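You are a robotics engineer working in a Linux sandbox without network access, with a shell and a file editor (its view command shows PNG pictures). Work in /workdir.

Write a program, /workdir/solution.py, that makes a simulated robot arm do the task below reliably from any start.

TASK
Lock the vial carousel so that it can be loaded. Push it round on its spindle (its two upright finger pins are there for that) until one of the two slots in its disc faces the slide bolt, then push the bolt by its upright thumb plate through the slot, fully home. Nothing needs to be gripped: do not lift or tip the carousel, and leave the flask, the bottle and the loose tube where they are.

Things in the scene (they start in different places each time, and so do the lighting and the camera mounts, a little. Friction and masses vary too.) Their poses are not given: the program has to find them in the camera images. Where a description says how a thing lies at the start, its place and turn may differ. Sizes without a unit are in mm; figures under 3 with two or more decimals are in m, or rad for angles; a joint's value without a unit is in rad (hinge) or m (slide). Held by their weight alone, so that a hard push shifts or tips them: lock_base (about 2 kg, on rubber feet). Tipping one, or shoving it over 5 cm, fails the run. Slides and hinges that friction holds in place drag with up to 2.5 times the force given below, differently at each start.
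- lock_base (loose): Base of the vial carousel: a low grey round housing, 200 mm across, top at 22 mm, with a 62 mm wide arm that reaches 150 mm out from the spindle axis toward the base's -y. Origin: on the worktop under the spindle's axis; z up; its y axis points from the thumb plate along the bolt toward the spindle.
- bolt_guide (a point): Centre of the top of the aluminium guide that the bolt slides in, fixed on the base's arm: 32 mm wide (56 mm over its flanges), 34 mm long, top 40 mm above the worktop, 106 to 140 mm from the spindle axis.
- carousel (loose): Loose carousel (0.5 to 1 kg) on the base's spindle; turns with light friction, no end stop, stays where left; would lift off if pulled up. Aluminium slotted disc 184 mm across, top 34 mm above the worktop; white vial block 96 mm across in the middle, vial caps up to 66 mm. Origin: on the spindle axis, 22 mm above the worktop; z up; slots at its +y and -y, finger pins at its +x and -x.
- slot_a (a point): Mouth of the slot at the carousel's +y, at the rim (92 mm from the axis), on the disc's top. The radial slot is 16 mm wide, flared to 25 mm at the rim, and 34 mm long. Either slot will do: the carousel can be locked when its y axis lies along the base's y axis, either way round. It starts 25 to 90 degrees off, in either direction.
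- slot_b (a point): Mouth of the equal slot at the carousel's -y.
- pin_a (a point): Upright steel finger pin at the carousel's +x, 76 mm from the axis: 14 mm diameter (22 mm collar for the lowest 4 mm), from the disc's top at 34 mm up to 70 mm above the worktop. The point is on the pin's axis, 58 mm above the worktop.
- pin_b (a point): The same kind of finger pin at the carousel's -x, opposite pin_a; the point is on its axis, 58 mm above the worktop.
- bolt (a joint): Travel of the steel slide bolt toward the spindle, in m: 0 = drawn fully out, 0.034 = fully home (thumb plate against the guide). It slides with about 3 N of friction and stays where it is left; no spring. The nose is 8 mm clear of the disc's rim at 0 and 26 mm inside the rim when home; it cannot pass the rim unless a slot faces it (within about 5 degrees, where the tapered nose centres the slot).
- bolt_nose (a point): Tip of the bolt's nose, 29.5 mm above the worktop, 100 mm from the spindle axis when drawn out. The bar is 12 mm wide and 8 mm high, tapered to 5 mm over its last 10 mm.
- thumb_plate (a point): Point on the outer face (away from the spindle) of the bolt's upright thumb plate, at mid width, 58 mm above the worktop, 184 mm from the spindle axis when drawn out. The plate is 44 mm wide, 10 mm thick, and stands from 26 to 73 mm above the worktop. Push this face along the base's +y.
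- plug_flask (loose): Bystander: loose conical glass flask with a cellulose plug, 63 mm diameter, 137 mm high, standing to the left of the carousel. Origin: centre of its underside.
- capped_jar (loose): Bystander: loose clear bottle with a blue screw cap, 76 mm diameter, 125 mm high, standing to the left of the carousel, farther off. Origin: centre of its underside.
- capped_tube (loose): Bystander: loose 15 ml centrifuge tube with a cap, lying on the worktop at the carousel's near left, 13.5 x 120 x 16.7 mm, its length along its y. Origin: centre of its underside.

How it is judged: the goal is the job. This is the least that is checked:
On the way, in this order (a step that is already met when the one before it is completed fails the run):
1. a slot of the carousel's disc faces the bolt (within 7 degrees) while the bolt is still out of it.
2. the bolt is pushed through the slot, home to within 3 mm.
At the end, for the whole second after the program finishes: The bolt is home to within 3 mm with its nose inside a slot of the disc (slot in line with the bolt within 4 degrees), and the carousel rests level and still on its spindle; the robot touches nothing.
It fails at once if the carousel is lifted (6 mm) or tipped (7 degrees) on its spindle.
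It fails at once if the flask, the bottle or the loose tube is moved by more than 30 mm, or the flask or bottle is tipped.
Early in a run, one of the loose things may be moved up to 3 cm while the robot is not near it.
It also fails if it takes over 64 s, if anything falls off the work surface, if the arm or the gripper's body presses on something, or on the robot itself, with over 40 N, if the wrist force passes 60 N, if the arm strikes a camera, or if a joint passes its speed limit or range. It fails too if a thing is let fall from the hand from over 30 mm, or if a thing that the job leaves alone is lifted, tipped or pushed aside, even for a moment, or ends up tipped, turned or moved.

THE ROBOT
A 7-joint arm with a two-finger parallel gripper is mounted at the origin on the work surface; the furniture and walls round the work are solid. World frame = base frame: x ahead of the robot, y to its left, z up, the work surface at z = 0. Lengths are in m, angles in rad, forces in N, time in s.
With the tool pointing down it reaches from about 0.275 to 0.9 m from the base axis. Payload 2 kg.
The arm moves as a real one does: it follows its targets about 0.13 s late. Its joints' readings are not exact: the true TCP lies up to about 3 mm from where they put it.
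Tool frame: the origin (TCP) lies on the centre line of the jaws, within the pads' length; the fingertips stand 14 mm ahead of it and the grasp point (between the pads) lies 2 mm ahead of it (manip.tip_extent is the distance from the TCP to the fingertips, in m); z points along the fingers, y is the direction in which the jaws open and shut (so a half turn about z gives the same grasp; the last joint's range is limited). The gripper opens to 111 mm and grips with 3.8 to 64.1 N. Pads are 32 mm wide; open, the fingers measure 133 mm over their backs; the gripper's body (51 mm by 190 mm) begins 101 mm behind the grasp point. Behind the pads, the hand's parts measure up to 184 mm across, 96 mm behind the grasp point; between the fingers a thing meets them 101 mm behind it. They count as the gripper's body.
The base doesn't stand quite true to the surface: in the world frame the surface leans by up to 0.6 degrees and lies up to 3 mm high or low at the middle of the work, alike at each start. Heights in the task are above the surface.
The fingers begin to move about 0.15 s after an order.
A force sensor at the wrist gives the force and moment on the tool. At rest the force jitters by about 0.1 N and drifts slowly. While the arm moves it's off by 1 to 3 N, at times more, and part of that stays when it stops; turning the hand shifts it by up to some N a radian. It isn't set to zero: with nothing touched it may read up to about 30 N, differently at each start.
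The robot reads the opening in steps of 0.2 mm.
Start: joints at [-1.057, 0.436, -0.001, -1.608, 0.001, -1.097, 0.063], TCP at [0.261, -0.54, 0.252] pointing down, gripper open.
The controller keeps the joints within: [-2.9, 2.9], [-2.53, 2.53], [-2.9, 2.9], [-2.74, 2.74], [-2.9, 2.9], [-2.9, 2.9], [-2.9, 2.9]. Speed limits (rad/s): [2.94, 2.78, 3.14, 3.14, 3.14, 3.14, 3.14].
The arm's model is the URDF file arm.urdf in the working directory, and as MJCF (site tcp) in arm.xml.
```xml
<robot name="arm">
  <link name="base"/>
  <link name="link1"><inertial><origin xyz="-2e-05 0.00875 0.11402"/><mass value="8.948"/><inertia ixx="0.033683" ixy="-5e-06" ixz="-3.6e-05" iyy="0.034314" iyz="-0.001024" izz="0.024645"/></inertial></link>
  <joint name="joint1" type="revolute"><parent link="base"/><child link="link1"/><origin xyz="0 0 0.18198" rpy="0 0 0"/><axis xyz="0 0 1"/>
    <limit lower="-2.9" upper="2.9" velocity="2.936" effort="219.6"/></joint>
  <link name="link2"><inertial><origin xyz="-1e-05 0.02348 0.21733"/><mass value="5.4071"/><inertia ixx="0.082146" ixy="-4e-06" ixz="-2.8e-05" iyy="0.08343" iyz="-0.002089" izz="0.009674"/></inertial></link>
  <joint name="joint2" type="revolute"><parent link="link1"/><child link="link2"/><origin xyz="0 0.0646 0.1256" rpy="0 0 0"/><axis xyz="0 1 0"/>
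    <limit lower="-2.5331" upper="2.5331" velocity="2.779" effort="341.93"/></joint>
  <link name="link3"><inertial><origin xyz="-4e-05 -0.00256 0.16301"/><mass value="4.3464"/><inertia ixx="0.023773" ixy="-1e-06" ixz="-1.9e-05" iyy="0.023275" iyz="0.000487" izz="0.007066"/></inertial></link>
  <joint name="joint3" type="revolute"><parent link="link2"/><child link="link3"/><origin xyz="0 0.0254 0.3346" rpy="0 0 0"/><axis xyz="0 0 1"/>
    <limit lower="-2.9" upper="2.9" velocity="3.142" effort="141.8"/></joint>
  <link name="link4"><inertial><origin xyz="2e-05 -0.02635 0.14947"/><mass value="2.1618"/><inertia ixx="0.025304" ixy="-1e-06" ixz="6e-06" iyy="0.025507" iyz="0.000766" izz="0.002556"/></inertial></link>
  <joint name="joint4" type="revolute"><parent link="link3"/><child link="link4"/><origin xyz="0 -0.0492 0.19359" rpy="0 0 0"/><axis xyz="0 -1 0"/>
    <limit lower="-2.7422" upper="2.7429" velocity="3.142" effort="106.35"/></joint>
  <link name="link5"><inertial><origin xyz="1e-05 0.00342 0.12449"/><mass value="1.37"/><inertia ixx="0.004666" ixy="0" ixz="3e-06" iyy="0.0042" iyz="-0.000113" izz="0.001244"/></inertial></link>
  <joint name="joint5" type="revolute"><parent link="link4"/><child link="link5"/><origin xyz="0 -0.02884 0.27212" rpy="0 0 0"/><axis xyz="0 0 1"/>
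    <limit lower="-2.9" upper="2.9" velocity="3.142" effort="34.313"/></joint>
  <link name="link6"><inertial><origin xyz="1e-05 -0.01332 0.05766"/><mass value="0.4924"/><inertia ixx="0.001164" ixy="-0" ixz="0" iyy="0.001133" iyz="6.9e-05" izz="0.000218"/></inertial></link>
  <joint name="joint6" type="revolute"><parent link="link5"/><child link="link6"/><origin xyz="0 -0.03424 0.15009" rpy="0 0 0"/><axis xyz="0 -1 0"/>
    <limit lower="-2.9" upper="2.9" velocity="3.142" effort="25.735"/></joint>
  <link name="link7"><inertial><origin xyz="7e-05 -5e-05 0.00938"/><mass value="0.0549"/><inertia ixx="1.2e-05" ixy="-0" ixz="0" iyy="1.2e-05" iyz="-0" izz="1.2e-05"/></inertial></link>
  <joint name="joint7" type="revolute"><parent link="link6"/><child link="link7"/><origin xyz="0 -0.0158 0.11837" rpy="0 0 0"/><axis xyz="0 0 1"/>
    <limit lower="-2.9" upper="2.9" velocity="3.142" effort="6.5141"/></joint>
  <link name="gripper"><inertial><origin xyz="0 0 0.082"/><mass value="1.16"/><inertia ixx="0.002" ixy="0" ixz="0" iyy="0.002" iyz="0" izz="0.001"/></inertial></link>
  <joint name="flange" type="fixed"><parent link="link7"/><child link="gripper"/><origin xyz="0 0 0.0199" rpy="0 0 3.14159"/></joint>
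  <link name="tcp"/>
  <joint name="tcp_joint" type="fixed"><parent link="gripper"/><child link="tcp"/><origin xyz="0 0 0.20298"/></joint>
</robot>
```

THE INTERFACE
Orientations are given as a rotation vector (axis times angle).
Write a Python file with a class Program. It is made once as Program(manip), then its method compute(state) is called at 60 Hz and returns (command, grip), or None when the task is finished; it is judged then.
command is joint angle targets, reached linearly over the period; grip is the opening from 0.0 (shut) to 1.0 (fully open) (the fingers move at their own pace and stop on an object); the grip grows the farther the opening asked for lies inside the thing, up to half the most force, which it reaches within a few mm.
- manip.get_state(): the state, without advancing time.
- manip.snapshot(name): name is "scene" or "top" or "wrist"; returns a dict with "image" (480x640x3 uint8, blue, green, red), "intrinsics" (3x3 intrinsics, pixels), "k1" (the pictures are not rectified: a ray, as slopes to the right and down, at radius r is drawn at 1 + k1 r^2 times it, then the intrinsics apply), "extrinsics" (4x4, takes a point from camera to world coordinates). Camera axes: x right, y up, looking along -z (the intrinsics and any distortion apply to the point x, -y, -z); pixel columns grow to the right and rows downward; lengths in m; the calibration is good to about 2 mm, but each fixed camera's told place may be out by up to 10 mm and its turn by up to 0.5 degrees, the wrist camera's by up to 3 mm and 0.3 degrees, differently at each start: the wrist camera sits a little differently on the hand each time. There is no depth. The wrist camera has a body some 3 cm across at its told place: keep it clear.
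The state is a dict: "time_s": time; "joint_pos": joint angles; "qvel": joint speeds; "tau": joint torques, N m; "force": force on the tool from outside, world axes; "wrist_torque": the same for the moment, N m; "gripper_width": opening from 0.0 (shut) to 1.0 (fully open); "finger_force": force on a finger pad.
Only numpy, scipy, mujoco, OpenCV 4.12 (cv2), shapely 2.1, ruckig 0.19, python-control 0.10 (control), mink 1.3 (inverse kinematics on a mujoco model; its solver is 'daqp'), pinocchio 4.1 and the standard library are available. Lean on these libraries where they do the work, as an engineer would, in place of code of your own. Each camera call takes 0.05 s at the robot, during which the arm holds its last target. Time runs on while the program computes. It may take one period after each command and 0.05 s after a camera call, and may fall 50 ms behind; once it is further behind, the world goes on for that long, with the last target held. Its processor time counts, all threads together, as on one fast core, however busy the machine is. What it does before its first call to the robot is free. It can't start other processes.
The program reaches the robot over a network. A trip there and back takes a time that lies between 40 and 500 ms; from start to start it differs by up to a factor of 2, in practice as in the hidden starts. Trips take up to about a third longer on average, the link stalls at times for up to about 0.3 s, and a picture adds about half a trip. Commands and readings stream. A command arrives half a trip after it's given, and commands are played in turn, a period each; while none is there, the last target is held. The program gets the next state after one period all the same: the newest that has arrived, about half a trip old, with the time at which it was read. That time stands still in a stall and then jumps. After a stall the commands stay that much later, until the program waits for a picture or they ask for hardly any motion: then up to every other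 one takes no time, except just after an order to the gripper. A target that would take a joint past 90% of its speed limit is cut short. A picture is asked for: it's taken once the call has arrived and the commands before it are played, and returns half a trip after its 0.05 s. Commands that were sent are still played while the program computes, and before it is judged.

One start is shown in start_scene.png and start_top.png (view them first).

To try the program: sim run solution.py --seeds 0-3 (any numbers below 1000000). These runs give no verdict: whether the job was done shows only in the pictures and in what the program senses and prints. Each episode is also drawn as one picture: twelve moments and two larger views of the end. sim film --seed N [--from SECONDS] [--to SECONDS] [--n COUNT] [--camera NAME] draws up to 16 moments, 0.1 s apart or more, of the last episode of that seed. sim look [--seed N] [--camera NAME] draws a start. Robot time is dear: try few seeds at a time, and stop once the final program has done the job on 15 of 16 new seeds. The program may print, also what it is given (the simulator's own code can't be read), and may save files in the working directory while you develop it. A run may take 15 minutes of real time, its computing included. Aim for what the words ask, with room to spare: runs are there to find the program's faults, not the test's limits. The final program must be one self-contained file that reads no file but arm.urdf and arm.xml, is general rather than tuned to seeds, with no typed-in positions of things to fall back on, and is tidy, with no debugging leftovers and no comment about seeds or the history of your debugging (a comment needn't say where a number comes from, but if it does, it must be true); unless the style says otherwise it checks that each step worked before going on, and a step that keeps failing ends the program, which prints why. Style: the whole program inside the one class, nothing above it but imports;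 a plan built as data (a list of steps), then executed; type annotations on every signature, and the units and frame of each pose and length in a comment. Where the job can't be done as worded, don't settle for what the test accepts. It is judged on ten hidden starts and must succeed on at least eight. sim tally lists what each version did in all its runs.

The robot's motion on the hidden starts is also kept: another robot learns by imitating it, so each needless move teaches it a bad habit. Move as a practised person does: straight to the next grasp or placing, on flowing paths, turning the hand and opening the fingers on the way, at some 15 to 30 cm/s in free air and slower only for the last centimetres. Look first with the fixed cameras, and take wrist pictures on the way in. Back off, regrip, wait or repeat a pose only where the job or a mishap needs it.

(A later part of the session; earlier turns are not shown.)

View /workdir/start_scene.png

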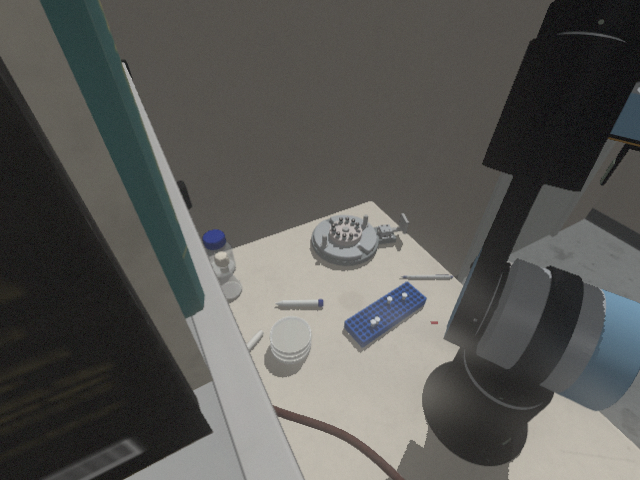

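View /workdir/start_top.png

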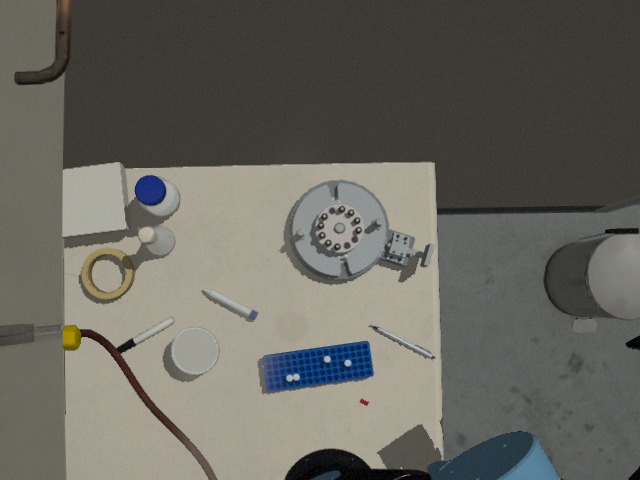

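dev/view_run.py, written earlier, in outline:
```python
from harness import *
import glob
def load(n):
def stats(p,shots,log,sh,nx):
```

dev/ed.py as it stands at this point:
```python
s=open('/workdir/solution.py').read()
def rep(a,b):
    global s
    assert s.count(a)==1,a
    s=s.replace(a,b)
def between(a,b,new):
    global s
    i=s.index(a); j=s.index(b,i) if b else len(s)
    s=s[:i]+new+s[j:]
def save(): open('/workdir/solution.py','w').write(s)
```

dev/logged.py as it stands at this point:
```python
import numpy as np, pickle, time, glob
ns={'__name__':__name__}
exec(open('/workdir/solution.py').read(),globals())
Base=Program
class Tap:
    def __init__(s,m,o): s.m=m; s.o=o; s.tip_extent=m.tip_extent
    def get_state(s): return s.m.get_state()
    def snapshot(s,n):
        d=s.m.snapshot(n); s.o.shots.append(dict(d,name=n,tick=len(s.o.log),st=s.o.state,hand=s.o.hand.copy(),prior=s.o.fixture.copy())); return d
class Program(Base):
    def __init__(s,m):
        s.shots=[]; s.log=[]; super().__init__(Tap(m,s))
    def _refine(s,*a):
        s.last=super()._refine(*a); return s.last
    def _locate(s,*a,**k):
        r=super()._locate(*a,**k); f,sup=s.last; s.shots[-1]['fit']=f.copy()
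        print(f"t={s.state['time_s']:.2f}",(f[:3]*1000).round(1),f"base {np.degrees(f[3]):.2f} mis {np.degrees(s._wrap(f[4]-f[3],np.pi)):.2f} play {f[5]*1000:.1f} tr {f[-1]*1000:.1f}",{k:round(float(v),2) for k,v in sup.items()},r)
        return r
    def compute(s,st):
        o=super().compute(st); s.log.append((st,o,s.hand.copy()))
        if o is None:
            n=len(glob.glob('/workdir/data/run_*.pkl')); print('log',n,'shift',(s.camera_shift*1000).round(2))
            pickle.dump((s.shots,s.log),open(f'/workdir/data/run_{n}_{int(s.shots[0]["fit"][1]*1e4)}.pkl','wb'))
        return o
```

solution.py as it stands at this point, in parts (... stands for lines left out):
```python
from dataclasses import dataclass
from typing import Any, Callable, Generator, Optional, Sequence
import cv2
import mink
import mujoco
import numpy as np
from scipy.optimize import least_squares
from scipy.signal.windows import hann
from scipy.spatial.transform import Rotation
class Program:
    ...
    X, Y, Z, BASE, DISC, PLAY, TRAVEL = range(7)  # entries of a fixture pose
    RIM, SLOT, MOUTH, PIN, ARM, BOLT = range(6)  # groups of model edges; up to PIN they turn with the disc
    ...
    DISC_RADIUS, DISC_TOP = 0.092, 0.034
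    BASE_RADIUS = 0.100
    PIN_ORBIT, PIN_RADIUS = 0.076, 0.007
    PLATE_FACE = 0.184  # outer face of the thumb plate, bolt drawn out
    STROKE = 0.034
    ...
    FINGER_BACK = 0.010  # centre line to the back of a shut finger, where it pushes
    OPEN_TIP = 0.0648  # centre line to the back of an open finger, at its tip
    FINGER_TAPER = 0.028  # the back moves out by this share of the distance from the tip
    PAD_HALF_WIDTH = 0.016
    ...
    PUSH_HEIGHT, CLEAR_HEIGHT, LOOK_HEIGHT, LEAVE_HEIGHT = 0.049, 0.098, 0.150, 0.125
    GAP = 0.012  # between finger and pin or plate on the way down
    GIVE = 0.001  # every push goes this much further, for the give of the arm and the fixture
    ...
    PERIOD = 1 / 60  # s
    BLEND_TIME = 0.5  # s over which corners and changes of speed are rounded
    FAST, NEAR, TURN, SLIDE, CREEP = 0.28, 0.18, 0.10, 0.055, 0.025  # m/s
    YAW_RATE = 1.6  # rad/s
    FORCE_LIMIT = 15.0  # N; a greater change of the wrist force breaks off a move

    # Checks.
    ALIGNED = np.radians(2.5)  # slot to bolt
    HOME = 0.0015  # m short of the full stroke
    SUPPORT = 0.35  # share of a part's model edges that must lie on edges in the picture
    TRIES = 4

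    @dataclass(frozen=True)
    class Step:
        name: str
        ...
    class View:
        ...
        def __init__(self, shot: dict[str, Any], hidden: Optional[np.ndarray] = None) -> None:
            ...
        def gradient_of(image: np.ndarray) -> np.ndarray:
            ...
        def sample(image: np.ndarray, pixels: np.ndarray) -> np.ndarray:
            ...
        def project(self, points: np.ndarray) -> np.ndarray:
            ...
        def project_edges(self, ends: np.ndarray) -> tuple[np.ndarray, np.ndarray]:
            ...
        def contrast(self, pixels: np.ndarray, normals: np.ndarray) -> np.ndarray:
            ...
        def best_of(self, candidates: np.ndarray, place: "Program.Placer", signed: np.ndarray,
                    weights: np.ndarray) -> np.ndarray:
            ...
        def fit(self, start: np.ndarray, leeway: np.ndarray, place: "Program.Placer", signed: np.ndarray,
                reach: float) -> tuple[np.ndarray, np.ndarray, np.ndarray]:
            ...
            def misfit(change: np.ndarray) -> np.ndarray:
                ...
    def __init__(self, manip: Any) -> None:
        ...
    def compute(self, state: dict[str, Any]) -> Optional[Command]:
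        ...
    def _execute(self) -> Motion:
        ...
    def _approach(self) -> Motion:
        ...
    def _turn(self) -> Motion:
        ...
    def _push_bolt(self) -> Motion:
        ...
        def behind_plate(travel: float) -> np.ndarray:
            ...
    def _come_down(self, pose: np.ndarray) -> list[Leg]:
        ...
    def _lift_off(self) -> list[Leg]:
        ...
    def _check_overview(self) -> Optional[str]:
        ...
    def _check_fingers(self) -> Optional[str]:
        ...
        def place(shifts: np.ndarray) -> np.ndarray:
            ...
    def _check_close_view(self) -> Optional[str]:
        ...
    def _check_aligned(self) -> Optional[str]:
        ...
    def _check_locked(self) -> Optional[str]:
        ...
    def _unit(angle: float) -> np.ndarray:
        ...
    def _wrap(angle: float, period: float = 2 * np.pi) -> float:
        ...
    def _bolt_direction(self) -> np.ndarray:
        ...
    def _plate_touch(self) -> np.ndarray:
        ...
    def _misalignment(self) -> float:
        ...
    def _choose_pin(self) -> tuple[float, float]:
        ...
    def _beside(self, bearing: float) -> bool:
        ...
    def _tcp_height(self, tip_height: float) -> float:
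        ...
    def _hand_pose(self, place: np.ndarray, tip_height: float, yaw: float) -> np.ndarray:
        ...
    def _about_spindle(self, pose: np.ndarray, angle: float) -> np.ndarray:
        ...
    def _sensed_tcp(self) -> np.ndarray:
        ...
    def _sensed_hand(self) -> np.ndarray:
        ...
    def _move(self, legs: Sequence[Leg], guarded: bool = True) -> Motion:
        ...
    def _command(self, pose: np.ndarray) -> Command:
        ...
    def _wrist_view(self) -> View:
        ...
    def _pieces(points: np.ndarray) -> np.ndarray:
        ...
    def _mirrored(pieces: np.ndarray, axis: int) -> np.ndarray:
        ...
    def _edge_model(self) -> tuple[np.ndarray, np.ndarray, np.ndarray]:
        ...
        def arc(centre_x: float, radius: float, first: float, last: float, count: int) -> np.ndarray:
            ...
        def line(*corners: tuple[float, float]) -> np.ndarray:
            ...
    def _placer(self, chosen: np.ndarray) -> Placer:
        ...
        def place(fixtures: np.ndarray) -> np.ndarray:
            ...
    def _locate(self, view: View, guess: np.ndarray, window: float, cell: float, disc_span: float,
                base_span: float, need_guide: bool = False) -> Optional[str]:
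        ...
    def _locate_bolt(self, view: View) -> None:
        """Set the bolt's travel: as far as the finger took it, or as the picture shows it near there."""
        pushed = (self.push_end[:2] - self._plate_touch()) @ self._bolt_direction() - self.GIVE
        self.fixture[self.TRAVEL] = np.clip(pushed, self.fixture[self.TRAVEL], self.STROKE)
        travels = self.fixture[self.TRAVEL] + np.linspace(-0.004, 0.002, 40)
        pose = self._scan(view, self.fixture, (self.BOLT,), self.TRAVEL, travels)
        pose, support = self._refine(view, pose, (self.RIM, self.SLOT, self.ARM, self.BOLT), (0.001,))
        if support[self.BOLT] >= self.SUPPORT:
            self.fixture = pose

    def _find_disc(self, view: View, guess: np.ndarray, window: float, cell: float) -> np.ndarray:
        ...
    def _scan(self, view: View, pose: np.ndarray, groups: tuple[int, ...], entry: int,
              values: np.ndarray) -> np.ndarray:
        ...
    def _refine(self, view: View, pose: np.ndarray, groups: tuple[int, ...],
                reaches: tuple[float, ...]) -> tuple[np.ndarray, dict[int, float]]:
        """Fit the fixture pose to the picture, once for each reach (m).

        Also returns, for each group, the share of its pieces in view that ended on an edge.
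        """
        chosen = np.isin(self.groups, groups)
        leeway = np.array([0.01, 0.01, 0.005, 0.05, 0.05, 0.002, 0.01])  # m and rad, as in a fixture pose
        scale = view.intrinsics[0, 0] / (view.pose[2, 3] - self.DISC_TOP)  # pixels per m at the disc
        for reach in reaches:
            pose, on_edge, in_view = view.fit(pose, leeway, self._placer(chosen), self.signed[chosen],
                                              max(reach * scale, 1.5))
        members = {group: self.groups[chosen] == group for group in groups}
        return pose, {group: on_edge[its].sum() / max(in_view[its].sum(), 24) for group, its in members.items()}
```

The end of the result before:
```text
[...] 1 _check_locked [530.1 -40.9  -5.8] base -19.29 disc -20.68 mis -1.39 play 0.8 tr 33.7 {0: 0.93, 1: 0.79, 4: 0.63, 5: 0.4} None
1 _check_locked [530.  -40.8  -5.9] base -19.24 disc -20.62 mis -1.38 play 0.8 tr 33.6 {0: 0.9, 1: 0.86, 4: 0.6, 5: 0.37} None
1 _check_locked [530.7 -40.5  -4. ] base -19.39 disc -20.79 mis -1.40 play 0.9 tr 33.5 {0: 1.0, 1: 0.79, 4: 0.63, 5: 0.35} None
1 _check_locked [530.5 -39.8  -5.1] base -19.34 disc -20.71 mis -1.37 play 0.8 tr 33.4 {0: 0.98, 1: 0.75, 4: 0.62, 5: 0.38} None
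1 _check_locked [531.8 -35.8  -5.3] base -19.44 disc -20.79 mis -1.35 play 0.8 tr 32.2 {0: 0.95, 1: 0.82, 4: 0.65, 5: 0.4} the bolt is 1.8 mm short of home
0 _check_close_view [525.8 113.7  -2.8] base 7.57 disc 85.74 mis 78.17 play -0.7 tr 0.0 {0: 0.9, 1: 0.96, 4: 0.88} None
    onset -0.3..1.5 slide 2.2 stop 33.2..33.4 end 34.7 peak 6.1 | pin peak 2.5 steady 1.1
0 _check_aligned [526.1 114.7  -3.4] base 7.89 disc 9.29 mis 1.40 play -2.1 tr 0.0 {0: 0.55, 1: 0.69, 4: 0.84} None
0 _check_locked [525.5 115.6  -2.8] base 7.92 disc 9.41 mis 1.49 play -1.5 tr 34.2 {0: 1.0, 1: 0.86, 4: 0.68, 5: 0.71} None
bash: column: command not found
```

```bash
cd /workdir; cat > dev/rim.py <<'E'
from view_run import *
for n,k in [(1,2),(1,3),(0,2),(0,3)]:
    shots,log=load(n); m=M(); m.st=log[0][0]; p=P(m); m.shot=shots[1]; p.state=shots[1]['st']; p._check_fingers()
    m.shot=shots[k]; v=p._wrist_view(); f=shots[k]['fit']
    a=np.radians(np.arange(0,360,.25)); r=np.linspace(.086,.098,97)
    P3=np.stack([f[0]+r[:,None]*np.cos(a+f[4]),f[1]+r[:,None]*np.sin(a+f[4]),0*r[:,None]*a+f[2]+.034],-1)
    im=v.sample(v.log,v.project(P3)); g=-np.gradient(im,axis=0); o=np.clip(128+g*6000,0,255).astype('u1'); o[48,::4]=0; o[:,::60]//=2
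    globals().setdefault('out',[]).append(cv2.resize(o,None,fx=1.4,fy=2))
cv2.imwrite('m.png',np.vstack(out))
E
python dev/rim.py
```

View /workdir/m.png

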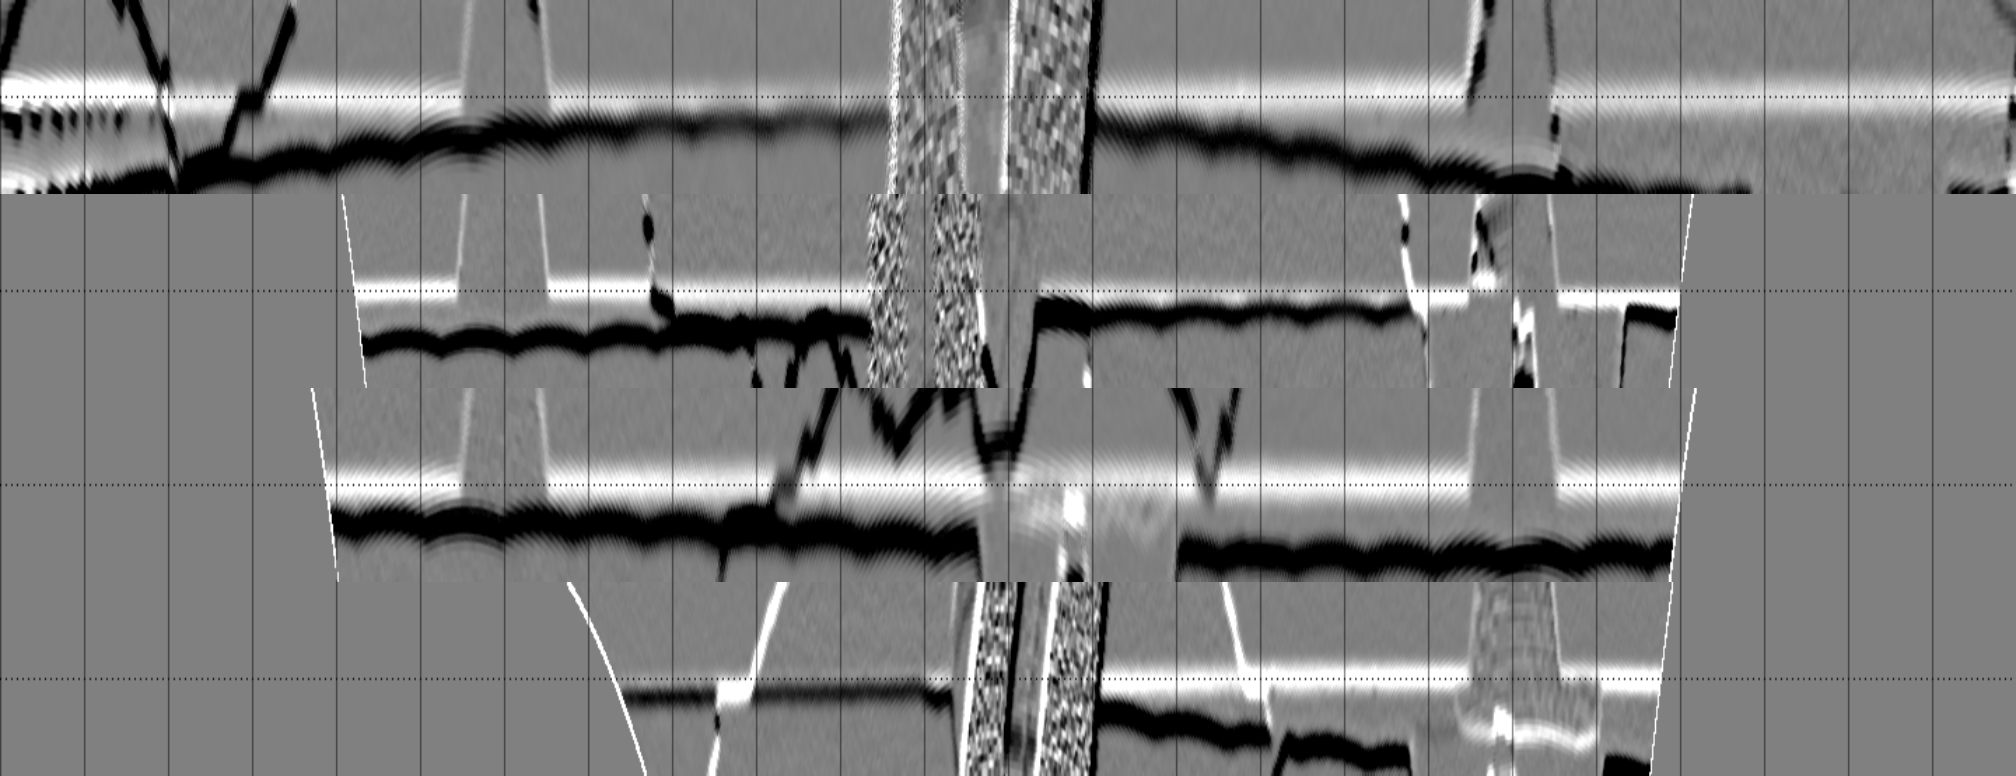

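```bash
cd /workdir; cat > dev/edit3.py <<'E'
from ed import *
rep('''            pose, on_edge, in_view = view.fit(pose, leeway, self._placer(chosen), self.signed[chosen],
                                              max(reach * scale, 1.5))
''','''            signed = self.signed[chosen]
            if reach <= 0.001:  # close up, the disc may hide the base and stand against the brighter worktop
                signed = signed & (self.groups[chosen] != self.RIM)
            pose, on_edge, in_view = view.fit(pose, leeway, self._placer(chosen), signed, max(reach * scale, 1.5))
''')
rep(" @ self._bolt_direction() - self.GIVE"," @ self._bolt_direction()")
rep("        if support[self.BOLT] >= self.SUPPORT:","        if support[self.BOLT] >= 0.5:")
rep("HOME = 0.0015","HOME = 0.002")
save()
E
python dev/edit3.py; python dev/view_run.py 1 0; sim run dev/logged.py --seeds 2-7
```

```text
1 _check_close_view [531.6 -41.7  -3.5] base -19.12 disc -79.30 mis -60.18 play -0.7 tr 0.0 {0: 0.98, 1: 0.71, 4: 0.79} None
    onset -0.7..0.4 slide 3.1 stop 32.7..33.0 end 33.0 peak 3.7 | pin peak 2.6 steady 0.9
1 _check_aligned [531.2 -42.3  -3.2] base -19.27 disc -21.00 mis -1.72 play 0.5 tr 0.0 {0: 0.88, 1: 0.62, 4: 0.83} None
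1 _check_locked [530.1 -40.9  -5.7] base -19.28 disc -20.67 mis -1.39 play 0.8 tr 33.6 {0: 0.93, 1: 0.79, 4: 0.63, 5: 0.37} None
1 _check_locked [530.1 -40.8  -5.8] base -19.26 disc -20.65 mis -1.39 play 0.8 tr 33.5 {0: 0.93, 1: 0.86, 4: 0.61, 5: 0.35} None
1 _check_locked [530.7 -40.5  -4. ] base -19.39 disc -20.78 mis -1.39 play 0.9 tr 33.4 {0: 1.0, 1: 0.75, 4: 0.64, 5: 0.33} None
1 _check_locked [530.5 -39.9  -5.1] base -19.33 disc -20.71 mis -1.37 play 0.8 tr 33.4 {0: 0.95, 1: 0.75, 4: 0.62, 5: 0.37} None
1 _check_locked [531.8 -35.7  -5.5] base -19.41 disc -20.76 mis -1.35 play 0.8 tr 33.3 {0: 0.93, 1: 0.75, 4: 0.66, 5: 0.38} None
0 _check_close_view [525.8 113.7  -2.8] base 7.57 disc 85.74 mis 78.17 play -0.7 tr 0.0 {0: 0.93, 1: 0.96, 4: 0.88} None
    onset -0.6..1.1 slide 2.2 stop 32.8..33.1 end 34.4 peak 6.1 | pin peak 2.5 steady 1.1
0 _check_aligned [526.  115.1  -2.3] base 7.91 disc 9.30 mis 1.40 play -2.2 tr 0.0 {0: 0.91, 1: 0.63, 4: 0.81} None
0 _check_locked [525.5 115.6  -2.8] base 7.92 disc 9.42 mis 1.49 play -1.5 tr 34.1 {0: 1.0, 1: 0.86, 4: 0.68, 5: 0.73} None
seed 2: ran (11.4 s, 0.07 s of it while the program computed)
  peaks (forces smoothed over 0.04 s; joint_speed as a share of its limit): {'wrist_N': 8.55, 'joint_speed': 0.47}
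  printed:
    t=0.00 [540.3  95.8  -4.6] base -17.79 mis 32.49 play -1.1 tr 0.0 {0: 1.0, 1: 1.0, 4: 0.81} None
    t=3.39 [534.3  94.7  -2.3] base -17.24 mis 32.39 play -0.6 tr 0.0 {0: 0.99, 1: 0.95, 4: 0.76} None
    t=5.30 [534.1  95.7  -2.1] base -17.18 mis 1.81 play -2.1 tr 0.0 {0: 0.98, 1: 0.74, 4: 0.83} None
    t=9.56 [534.2  96.3  -3.4] base -17.21 mis 0.42 play -1.9 tr 0.0 {0: 1.02, 1: 0.75, 4: 0.6} None
    Locked: bolt at 34.2 mm, slot +0.5 degrees off it.
    log 4 shift [0.13 3.01 3.14]
seed 3: ran (10.55 s, 0.07 s of it while the program computed)
  peaks (forces smoothed over 0.04 s; joint_speed as a share of its limit): {'wrist_N': 9.33, 'joint_speed': 0.47}
  printed:
    t=0.00 [524.8 -17.1  -8.6] base -3.70 mis 46.16 play -1.6 tr 0.0 {0: 0.97, 1: 1.0, 4: 0.85} None
    t=2.74 [525.3  -5.9  -4.9] base -2.88 mis 45.79 play -0.7 tr 0.0 {0: 0.97, 1: 0.91, 4: 0.81} None
    t=4.76 [525.4  -4.8  -4.3] base -2.70 mis 0.32 play -2.3 tr 0.0 {0: 0.7, 1: 0.47, 4: 0.87} None
    t=8.94 [525.   -5.   -4.7] base -2.70 mis -0.46 play -1.5 tr 0.0 {0: 0.9, 1: 0.86, 4: 0.54} None
    Locked: bolt at 33.6 mm, slot -0.4 degrees off it.
    log 2 shift [ 0.42  1.93 -1.77]
seed 4: ran (20.19 s, 0.21 s of it while the program computed)
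  peaks (forces smoothed over 0.04 s; joint_speed as a share of its limit): {'wrist_N': 19.29, 'joint_speed': 0.52}
  printed:
    t=0.00 [525.4  34.5 -27.7] base -18.81 mis 48.43 play -2.4 tr 0.0 {0: 1.0, 1: 1.0, 4: 0.78} None
    t=2.97 [533.4  34.9  -3.7] base -17.14 mis 47.70 play -1.5 tr 0.0 {0: 0.95, 1: 0.88, 4: 0.91} None
    t=5.38 [532.4  35.   -2.3] base -16.64 mis 14.68 play -1.4 tr 0.0 {0: 0.84, 1: 0.7, 4: 0.9} None
    Trying again to turn the carousel: the slot is +14.7 degrees off the bolt.
    t=7.58 [533.5  35.1  -3.6] base -16.85 mis 0.22 play -2.2 tr 0.0 {0: 0.65, 1: 0.63, 4: 0.82} None
    t=11.75 [535.2  26.1 -12.8] base -19.08 mis -14.95 play -1.7 tr 0.0 {0: 0.46, 1: 0.29, 4: 0.3} cannot make out the disc and its slots
    Trying again to push the bolt: cannot make out the disc and its slots.
    t=11.75 [533.2  19.8   3.7] base -18.46 mis 9.54 play 0.4 tr 0.0 {0: 0.81, 1: 0.32, 4: 0.38} cannot make out the disc and its slots
    Trying again to turn the carousel: cannot make out the disc and its slots.
    t=11.75 [533.1  20.    2.6] base -16.85 mis 7.73 play -2.2 tr 0.0 {0: 0.84, 1: 0.36, 4: 0.34} None
    Trying again to turn the carousel: the slot is +7.7 degrees off the bolt.
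    t=14.07 [533.7  35.4  -2.1] base -16.86 mis -0.28 play -5.7 tr 0.0 {0: 0.8, 1: 0.51, 4: 0.57} None
    t=18.20 [533.1  19.7   3.2] base -18.47 mis 9.10 play -5.7 tr 0.0 {0: 0.79, 1: 0.32, 4: 0.29} cannot make out the disc and its slots
    Trying again to push the bolt: cannot make out the disc and its slots.
    t=18.20 [533.1  19.9   2.7] base -16.86 mis 7.54 play -5.7 tr 0.0 {0: 0.79, 1: 0.36, 4: 0.33} None
    Stopped: could not turn the carousel: the slot is +7.5 degrees off the bolt.
    log 5 shift [0.2  0.15 3.55]
seed 5: ran (11.02 s, 0.07 s of it while the program computed)
  peaks (forces smoothed over 0.04 s; joint_speed as a share of its limit): {'wrist_N': 11.43, 'joint_speed': 0.47}
  printed:
    t=0.00 [517.1 139.3 -20.6] base -12.59 mis 31.52 play -1.5 tr 0.0 {0: 1.0, 1: 1.0, 4: 0.9} None
    t=3.36 [518.2 141.4  -5.3] base -11.59 mis 31.03 play -1.0 tr 0.0 {0: 0.99, 1: 0.96, 4: 0.88} None
    t=5.13 [517.6 142.1  -5.2] base -11.40 mis 0.95 play -2.1 tr 0.0 {0: 0.69, 1: 0.69, 4: 0.9} None
    t=9.28 [518.4 141.5  -4.2] base -11.27 mis -0.45 play -1.5 tr 0.0 {0: 0.97, 1: 0.89, 4: 0.54} None
    Locked: bolt at 34.2 mm, slot -0.5 degrees off it.
    log 3 shift [-0.13 -0.64 -0.26]
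seed 6: ran (11.78 s, 0.05 s of it while the program computed)
  peaks (forces smoothed over 0.04 s; joint_speed as a share of its limit): {'wrist_N': 9.85, 'joint_speed': 0.48}
  printed:
    t=0.00 [509.2  16.8 -11.7] base -9.07 mis 67.88 play -1.8 tr 0.0 {0: 0.98, 1: 1.0, 4: 0.79} None
    t=2.98 [509.3  23.5  -4.6] base -8.78 mis 67.80 play -1.1 tr 0.0 {0: 1.0, 1: 0.88, 4: 0.86} None
    t=5.58 [509.9  24.2  -4.5] base -8.59 mis -0.74 play -2.3 tr 0.0 {0: 0.8, 1: 0.71, 4: 0.82} None
    t=9.91 [509.4  25.5  -5.2] base -8.67 mis -0.85 play -1.4 tr 0.0 {0: 1.02, 1: 0.89, 4: 0.62} None
    Locked: bolt at 34.0 mm, slot -0.8 degrees off it.
    log 6 shift [-0.49  2.39 -1.96]
seed 7: ran (9.66 s, 0.11 s of it while the program computed)
  peaks (forces smoothed over 0.04 s; joint_speed as a share of its limit): {'wrist_N': 10.3, 'joint_speed': 0.43}
  printed:
    t=0.00 [515.2 116.  -14.6] base -13.72 mis -47.90 play -1.9 tr 0.0 {0: 1.0, 1: 1.0, 4: 0.84} None
    t=3.53 [510.9 114.2   2.1] base -12.21 mis -48.50 play 0.4 tr 0.0 {0: 0.53, 1: 0.43, 4: 0.49} None
    t=5.84 [513.7 116.7  -4.5] base -13.16 mis 4.18 play 0.3 tr 0.0 {0: 0.28, 1: 0.32, 4: 0.88} cannot make out the disc and its slots
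    Trying again to turn the carousel: cannot make out the disc and its slots.
    t=5.84 [530.4 108.2  -5.6] base -22.36 mis 27.13 play -0.8 tr 0.0 {0: 0.07, 1: 0.19, 4: 0.27} cannot make out the disc and its slots
    Trying again to turn the carousel: cannot make out the disc and its slots.
    t=5.84 [530.9 104.9  -4. ] base -23.41 mis 29.66 play 2.5 tr 0.0 {0: 0.1, 1: 0.14, 4: 0.27} cannot make out the disc and its slots
    Trying again to turn the carousel: cannot make out the disc and its slots.
    t=5.84 [530.2 109.1  -6.9] base -21.56 mis 26.84 play -1.7 tr 0.0 {0: 0.14, 1: 0.1, 4: 0.27} cannot make out the disc and its slots
    Stopped: could not turn the carousel: cannot make out the disc and its slots.
    log 7 shift [ 1.11  2.06 -0.48]
seed 2 drawn, picture: /workdir/pics/film_10_2.png
seed 3 drawn, picture: /workdir/pics/film_10_3.png
seed 4 drawn, picture: /workdir/pics/film_10_4.png
seed 5 drawn, picture: /workdir/pics/film_10_5.png
seed 6 drawn, picture: /workdir/pics/film_10_6.png
seed 7 drawn, picture: /workdir/pics/film_10_7.png
6 run
```

```bash
cd /workdir; python - <<'E'
import sys; sys.path.insert(0,'dev')
from view_run import *
ims=[]
for n,ks in [(5,(2,3,4,5)),(7,(2,3))]:
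    shots,log=load(n); m=M(); m.st=log[0][0]; p=P(m); m.shot=shots[1]; p.state=shots[1]['st']; p._check_fingers()
    for k in ks:
        m.shot=shots[k]; p.view=p._wrist_view(); ims.append(draw(p,2,shots[k]['fit'])[:760])
cv2.imwrite('m.png',cv2.resize(np.vstack([np.hstack(ims[i:i+2]) for i in range(0,len(ims),2)]),None,fx=.8,fy=.8,interpolation=cv2.INTER_AREA))
shots,log=load(5)
for i in range(shots[2]['tick'],shots[3]['tick']+40,3):
    st,o,h=log[i]; p.state=st; print(i,round(st['time_s'],2),h,p._sensed_hand(),(st['force']-log[shots[2]['tick']][0]['force']).round(1),round(st['finger_force'],1))
E
```

View /workdir/m.png

```text
148 2.97 [ 0.4631 -0.0353  0.164   0.5169] [ 0.4541 -0.0537  0.1683  0.455 ] [0. 0. 0.] 0.0
151 3.3 [ 0.4631 -0.0353  0.1639  0.5171] [ 0.4625 -0.0352  0.1644  0.5167] [ 0.2 -3.1  0.3] 0.0
154 3.33 [ 0.4634 -0.0352  0.1634  0.5189] [ 0.4626 -0.0355  0.1645  0.5163] [ 0.3 -3.2  0.4] 0.0
157 3.38 [ 0.4641 -0.0349  0.1615  0.5246] [ 0.4628 -0.0359  0.1645  0.5155] [ 0.4 -2.9  0.2] 0.0
160 3.45 [ 0.4657 -0.0343  0.1577  0.5367] [ 0.4629 -0.036   0.1645  0.5153] [ 0.5 -3.3  0.2] 0.0
163 3.49 [ 0.4683 -0.0333  0.1513  0.5568] [ 0.463  -0.036   0.1645  0.5153] [ 0.3 -3.1  0.1] 0.0
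166 3.55 [ 0.4718 -0.032   0.1424  0.5838] [ 0.4631 -0.036   0.1642  0.5159] [ 0.2 -3.1  0.2] 0.0
169 3.6 [ 0.4757 -0.0305  0.1317  0.6143] [ 0.4634 -0.036   0.1638  0.5178] [ 0.3 -2.9  0.5] 0.0
172 3.65 [ 0.4794 -0.029   0.1204  0.643 ] [ 0.4642 -0.0358  0.1626  0.5231] [-0.4 -2.8 -0.1] 0.0
175 3.71 [ 0.4823 -0.0279  0.1093  0.6657] [ 0.4663 -0.0352  0.1594  0.5361] [-0.6 -3.   1.6] 0.0
178 3.76 [ 0.4842 -0.0272  0.0989  0.6804] [ 0.469  -0.0343  0.1543  0.5542] [-0.5 -2.8  1.5] 0.0
181 3.8 [ 0.4852 -0.0268  0.0892  0.6874] [ 0.4718 -0.0333  0.1482  0.5738] [-0.2 -3.5  1.4] 0.0
184 3.84 [ 0.4853 -0.0265  0.0805  0.6863] [ 0.4748 -0.0321  0.1405  0.5958] [-0.4 -3.   1.8] 0.0
187 3.89 [ 0.4847 -0.0259  0.073   0.6758] [ 0.4785 -0.0306  0.1297  0.6225] [-0.7 -3.1 -0.2] 0.0
190 3.92 [ 0.4835 -0.0247  0.0671  0.6538] [ 0.4808 -0.0296  0.122   0.6388] [ 0.2 -3.1 -0.2] 0.0
193 3.97 [ 0.4815 -0.0229  0.063   0.6188] [ 0.4832 -0.0286  0.1122  0.6561] [ 0.4 -3.9 -0.9] 0.0
196 3.97 [ 0.4789 -0.0202  0.0606  0.5715] [ 0.4832 -0.0286  0.1122  0.6561] [ 0.4 -3.9 -0.9] 0.0
199 3.97 [ 0.4759 -0.017   0.0596  0.5147] [ 0.4832 -0.0286  0.1122  0.6561] [ 0.4 -3.9 -0.9] 0.0
202 3.97 [ 0.4728 -0.0133  0.0593  0.4526] [ 0.4832 -0.0286  0.1122  0.6561] [ 0.4 -3.9 -0.9] 0.0
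205 4.21 [ 0.4699 -0.0093  0.0593  0.3885] [ 0.4832 -0.0263  0.0714  0.6771] [ 0.  -3.2 -1.7] 0.0
208 4.26 [ 0.4672 -0.0052  0.0593  0.3243] [ 0.4831 -0.0262  0.0706  0.6764] [-0.2 -3.2 -0.8] 0.0
211 4.3 [ 0.4647 -0.0009  0.0593  0.2601] [ 0.4838 -0.0262  0.0712  0.6748] [ 0.  -3.5 -0.5] 0.0
214 4.35 [0.4626 0.0036 0.0593 0.1959] [ 0.4853 -0.0258  0.0713  0.6651] [ 0.4 -3.5  0.5] 0.0
217 4.39 [0.4607 0.0082 0.0593 0.1317] [ 0.4859 -0.0251  0.0701  0.6484] [ 0.6 -3.5  0.5] 0.0
220 4.43 [0.4592 0.0129 0.0593 0.0675] [ 0.4851 -0.024   0.068   0.6233] [ 1.1 -4.2  0.3] 0.0
223 4.51 [0.4579 0.0178 0.0593 0.0033] [ 0.4808 -0.0206  0.0636  0.5587] [ 0.8 -3.3 -0.7] 0.0
226 4.56 [ 0.457   0.0226  0.0593 -0.0608] [ 0.4775 -0.0179  0.0617  0.5057] [  1.  -11.    7.6] 4.3
229 4.6 [ 0.457   0.0226  0.0593 -0.0607] [ 0.4753 -0.0163  0.0611  0.4587] [  1.  -16.3  11.7] 6.2
232 4.65 [ 0.457   0.0225  0.0593 -0.0587] [ 0.4725 -0.0139  0.061   0.397 ] [  1.1 -18.7  12.9] 7.1
235 4.69 [ 0.4573  0.0219  0.0593 -0.0505] [ 0.4701 -0.0112  0.0611  0.3437] [  0.7 -18.9  12.4] 7.3
238 4.72 [ 0.458   0.0205  0.0594 -0.0311] [ 0.4684 -0.0086  0.0613  0.3011] [  0.5 -18.6  10.9] 7.2
241 4.8 [0.4593 0.018  0.0595 0.0034] [ 0.4648 -0.0019  0.0615  0.2054] [ -0.1 -16.5   9.9] 6.3
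244 4.85 [0.4611 0.0143 0.0597 0.0542] [0.4626 0.0028 0.0615 0.1416] [ -0.2 -14.9  10. ] 6.1
247 4.9 [0.4634 0.0097 0.06   0.1191] [0.4606 0.0075 0.0614 0.0777] [ -0.9 -15.1   9.2] 6.1
250 4.96 [0.4661 0.0043 0.0603 0.1934] [0.4589 0.0131 0.0614 0.0102] [ -2.3 -14.4   9.5] 6.0
253 5.0 [ 0.4689 -0.0012  0.0606  0.2702] [ 0.4582  0.0164  0.0614 -0.0189] [ -1.5 -12.1   8.9] 5.2
256 5.05 [ 0.4715 -0.0064  0.0609  0.3417] [ 0.4579  0.0188  0.0613 -0.0369] [ -1.6 -10.4   8.1] 4.4
259 5.1 [ 0.4736 -0.0107  0.0612  0.4019] [ 0.4578  0.0197  0.0613 -0.0411] [-1.5 -8.4  6.9] 3.1
262 5.15 [ 0.4753 -0.0139  0.0613  0.4468] [ 0.4581  0.0198  0.0612 -0.0325] [-0.7 -4.8  2.6] 1.3
265 5.21 [ 0.4763 -0.016   0.0615  0.4756] [ 0.4592  0.0191  0.0614 -0.0035] [-0.2 -2.6 -0.5] 0.0
268 5.25 [ 0.4768 -0.0171  0.0615  0.4903] [0.4606 0.0175 0.0616 0.0301] [ 0.2 -2.5 -0.4] 0.0
271 5.31 [ 0.477  -0.0175  0.0615  0.4957] [0.4631 0.0135 0.062  0.0925] [-0.5 -2.2  0.1] 0.0
274 5.35 [ 0.4771 -0.0175  0.0615  0.4966] [0.4651 0.0096 0.0623 0.1456] [-1.3 -3.  -0.5] 0.0
277 5.38 [ 0.4771 -0.0175  0.0615  0.4967] [0.4668 0.0061 0.0625 0.191 ] [-1.1 -2.9 -0.1] 0.0
280 5.86 [ 0.4771 -0.0175  0.0615  0.4967] [ 0.4776 -0.0182  0.063   0.4945] [-0.2 -3.3 -0. ] 0.0
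283 5.91 [ 0.477  -0.0176  0.0615  0.4967] [ 0.4775 -0.0181  0.0627  0.4955] [-0.3 -3.1  0. ] 0.0
286 5.96 [ 0.477  -0.0178  0.0615  0.4967] [ 0.4774 -0.0179  0.0624  0.4961] [-0.2 -3.   0. ] 0.0
289 6.02 [ 0.4769 -0.0181  0.0616  0.4967] [ 0.4773 -0.0177  0.0621  0.4965] [ 0.  -3.   0.1] 0.0
292 6.07 [ 0.4767 -0.0187  0.0619  0.4967] [ 0.4772 -0.0177  0.0619  0.4967] [ 0.  -3.  -0.2] 0.0
295 6.11 [ 0.4764 -0.0196  0.0629  0.4967] [ 0.4771 -0.0176  0.0618  0.4968] [-0.1 -3.  -0.2] 0.0
298 6.17 [ 0.4761 -0.0207  0.0653  0.4967] [ 0.4771 -0.0176  0.0617  0.497 ] [-0.  -3.  -0.2] 0.0
301 6.22 [ 0.4757 -0.0219  0.0693  0.4967] [ 0.4771 -0.0175  0.0617  0.4974] [ 0.1 -3.  -0.1] 0.0
304 6.25 [ 0.4753 -0.0232  0.0752  0.4966] [ 0.4771 -0.0175  0.0617  0.4977] [-0.  -3.1 -0. ] 0.0
307 6.3 [ 0.4748 -0.0245  0.0824  0.4955] [ 0.477  -0.0177  0.0616  0.4982] [ 0.  -3.   0.1] 0.0
310 6.35 [ 0.4742 -0.0252  0.0902  0.4896] [ 0.4766 -0.0181  0.0617  0.4985] [-0.3 -3.3 -0.3] 0.0
313 6.4 [ 0.4733 -0.0247  0.0972  0.474 ] [ 0.4759 -0.019   0.0623  0.4985] [ 0.3 -3.3 -0.4] 0.0
316 6.46 [ 0.4718 -0.0226  0.1028  0.4441] [ 0.4746 -0.0204  0.0647  0.4981] [-0.3 -3.1 -1.5] 0.0
```

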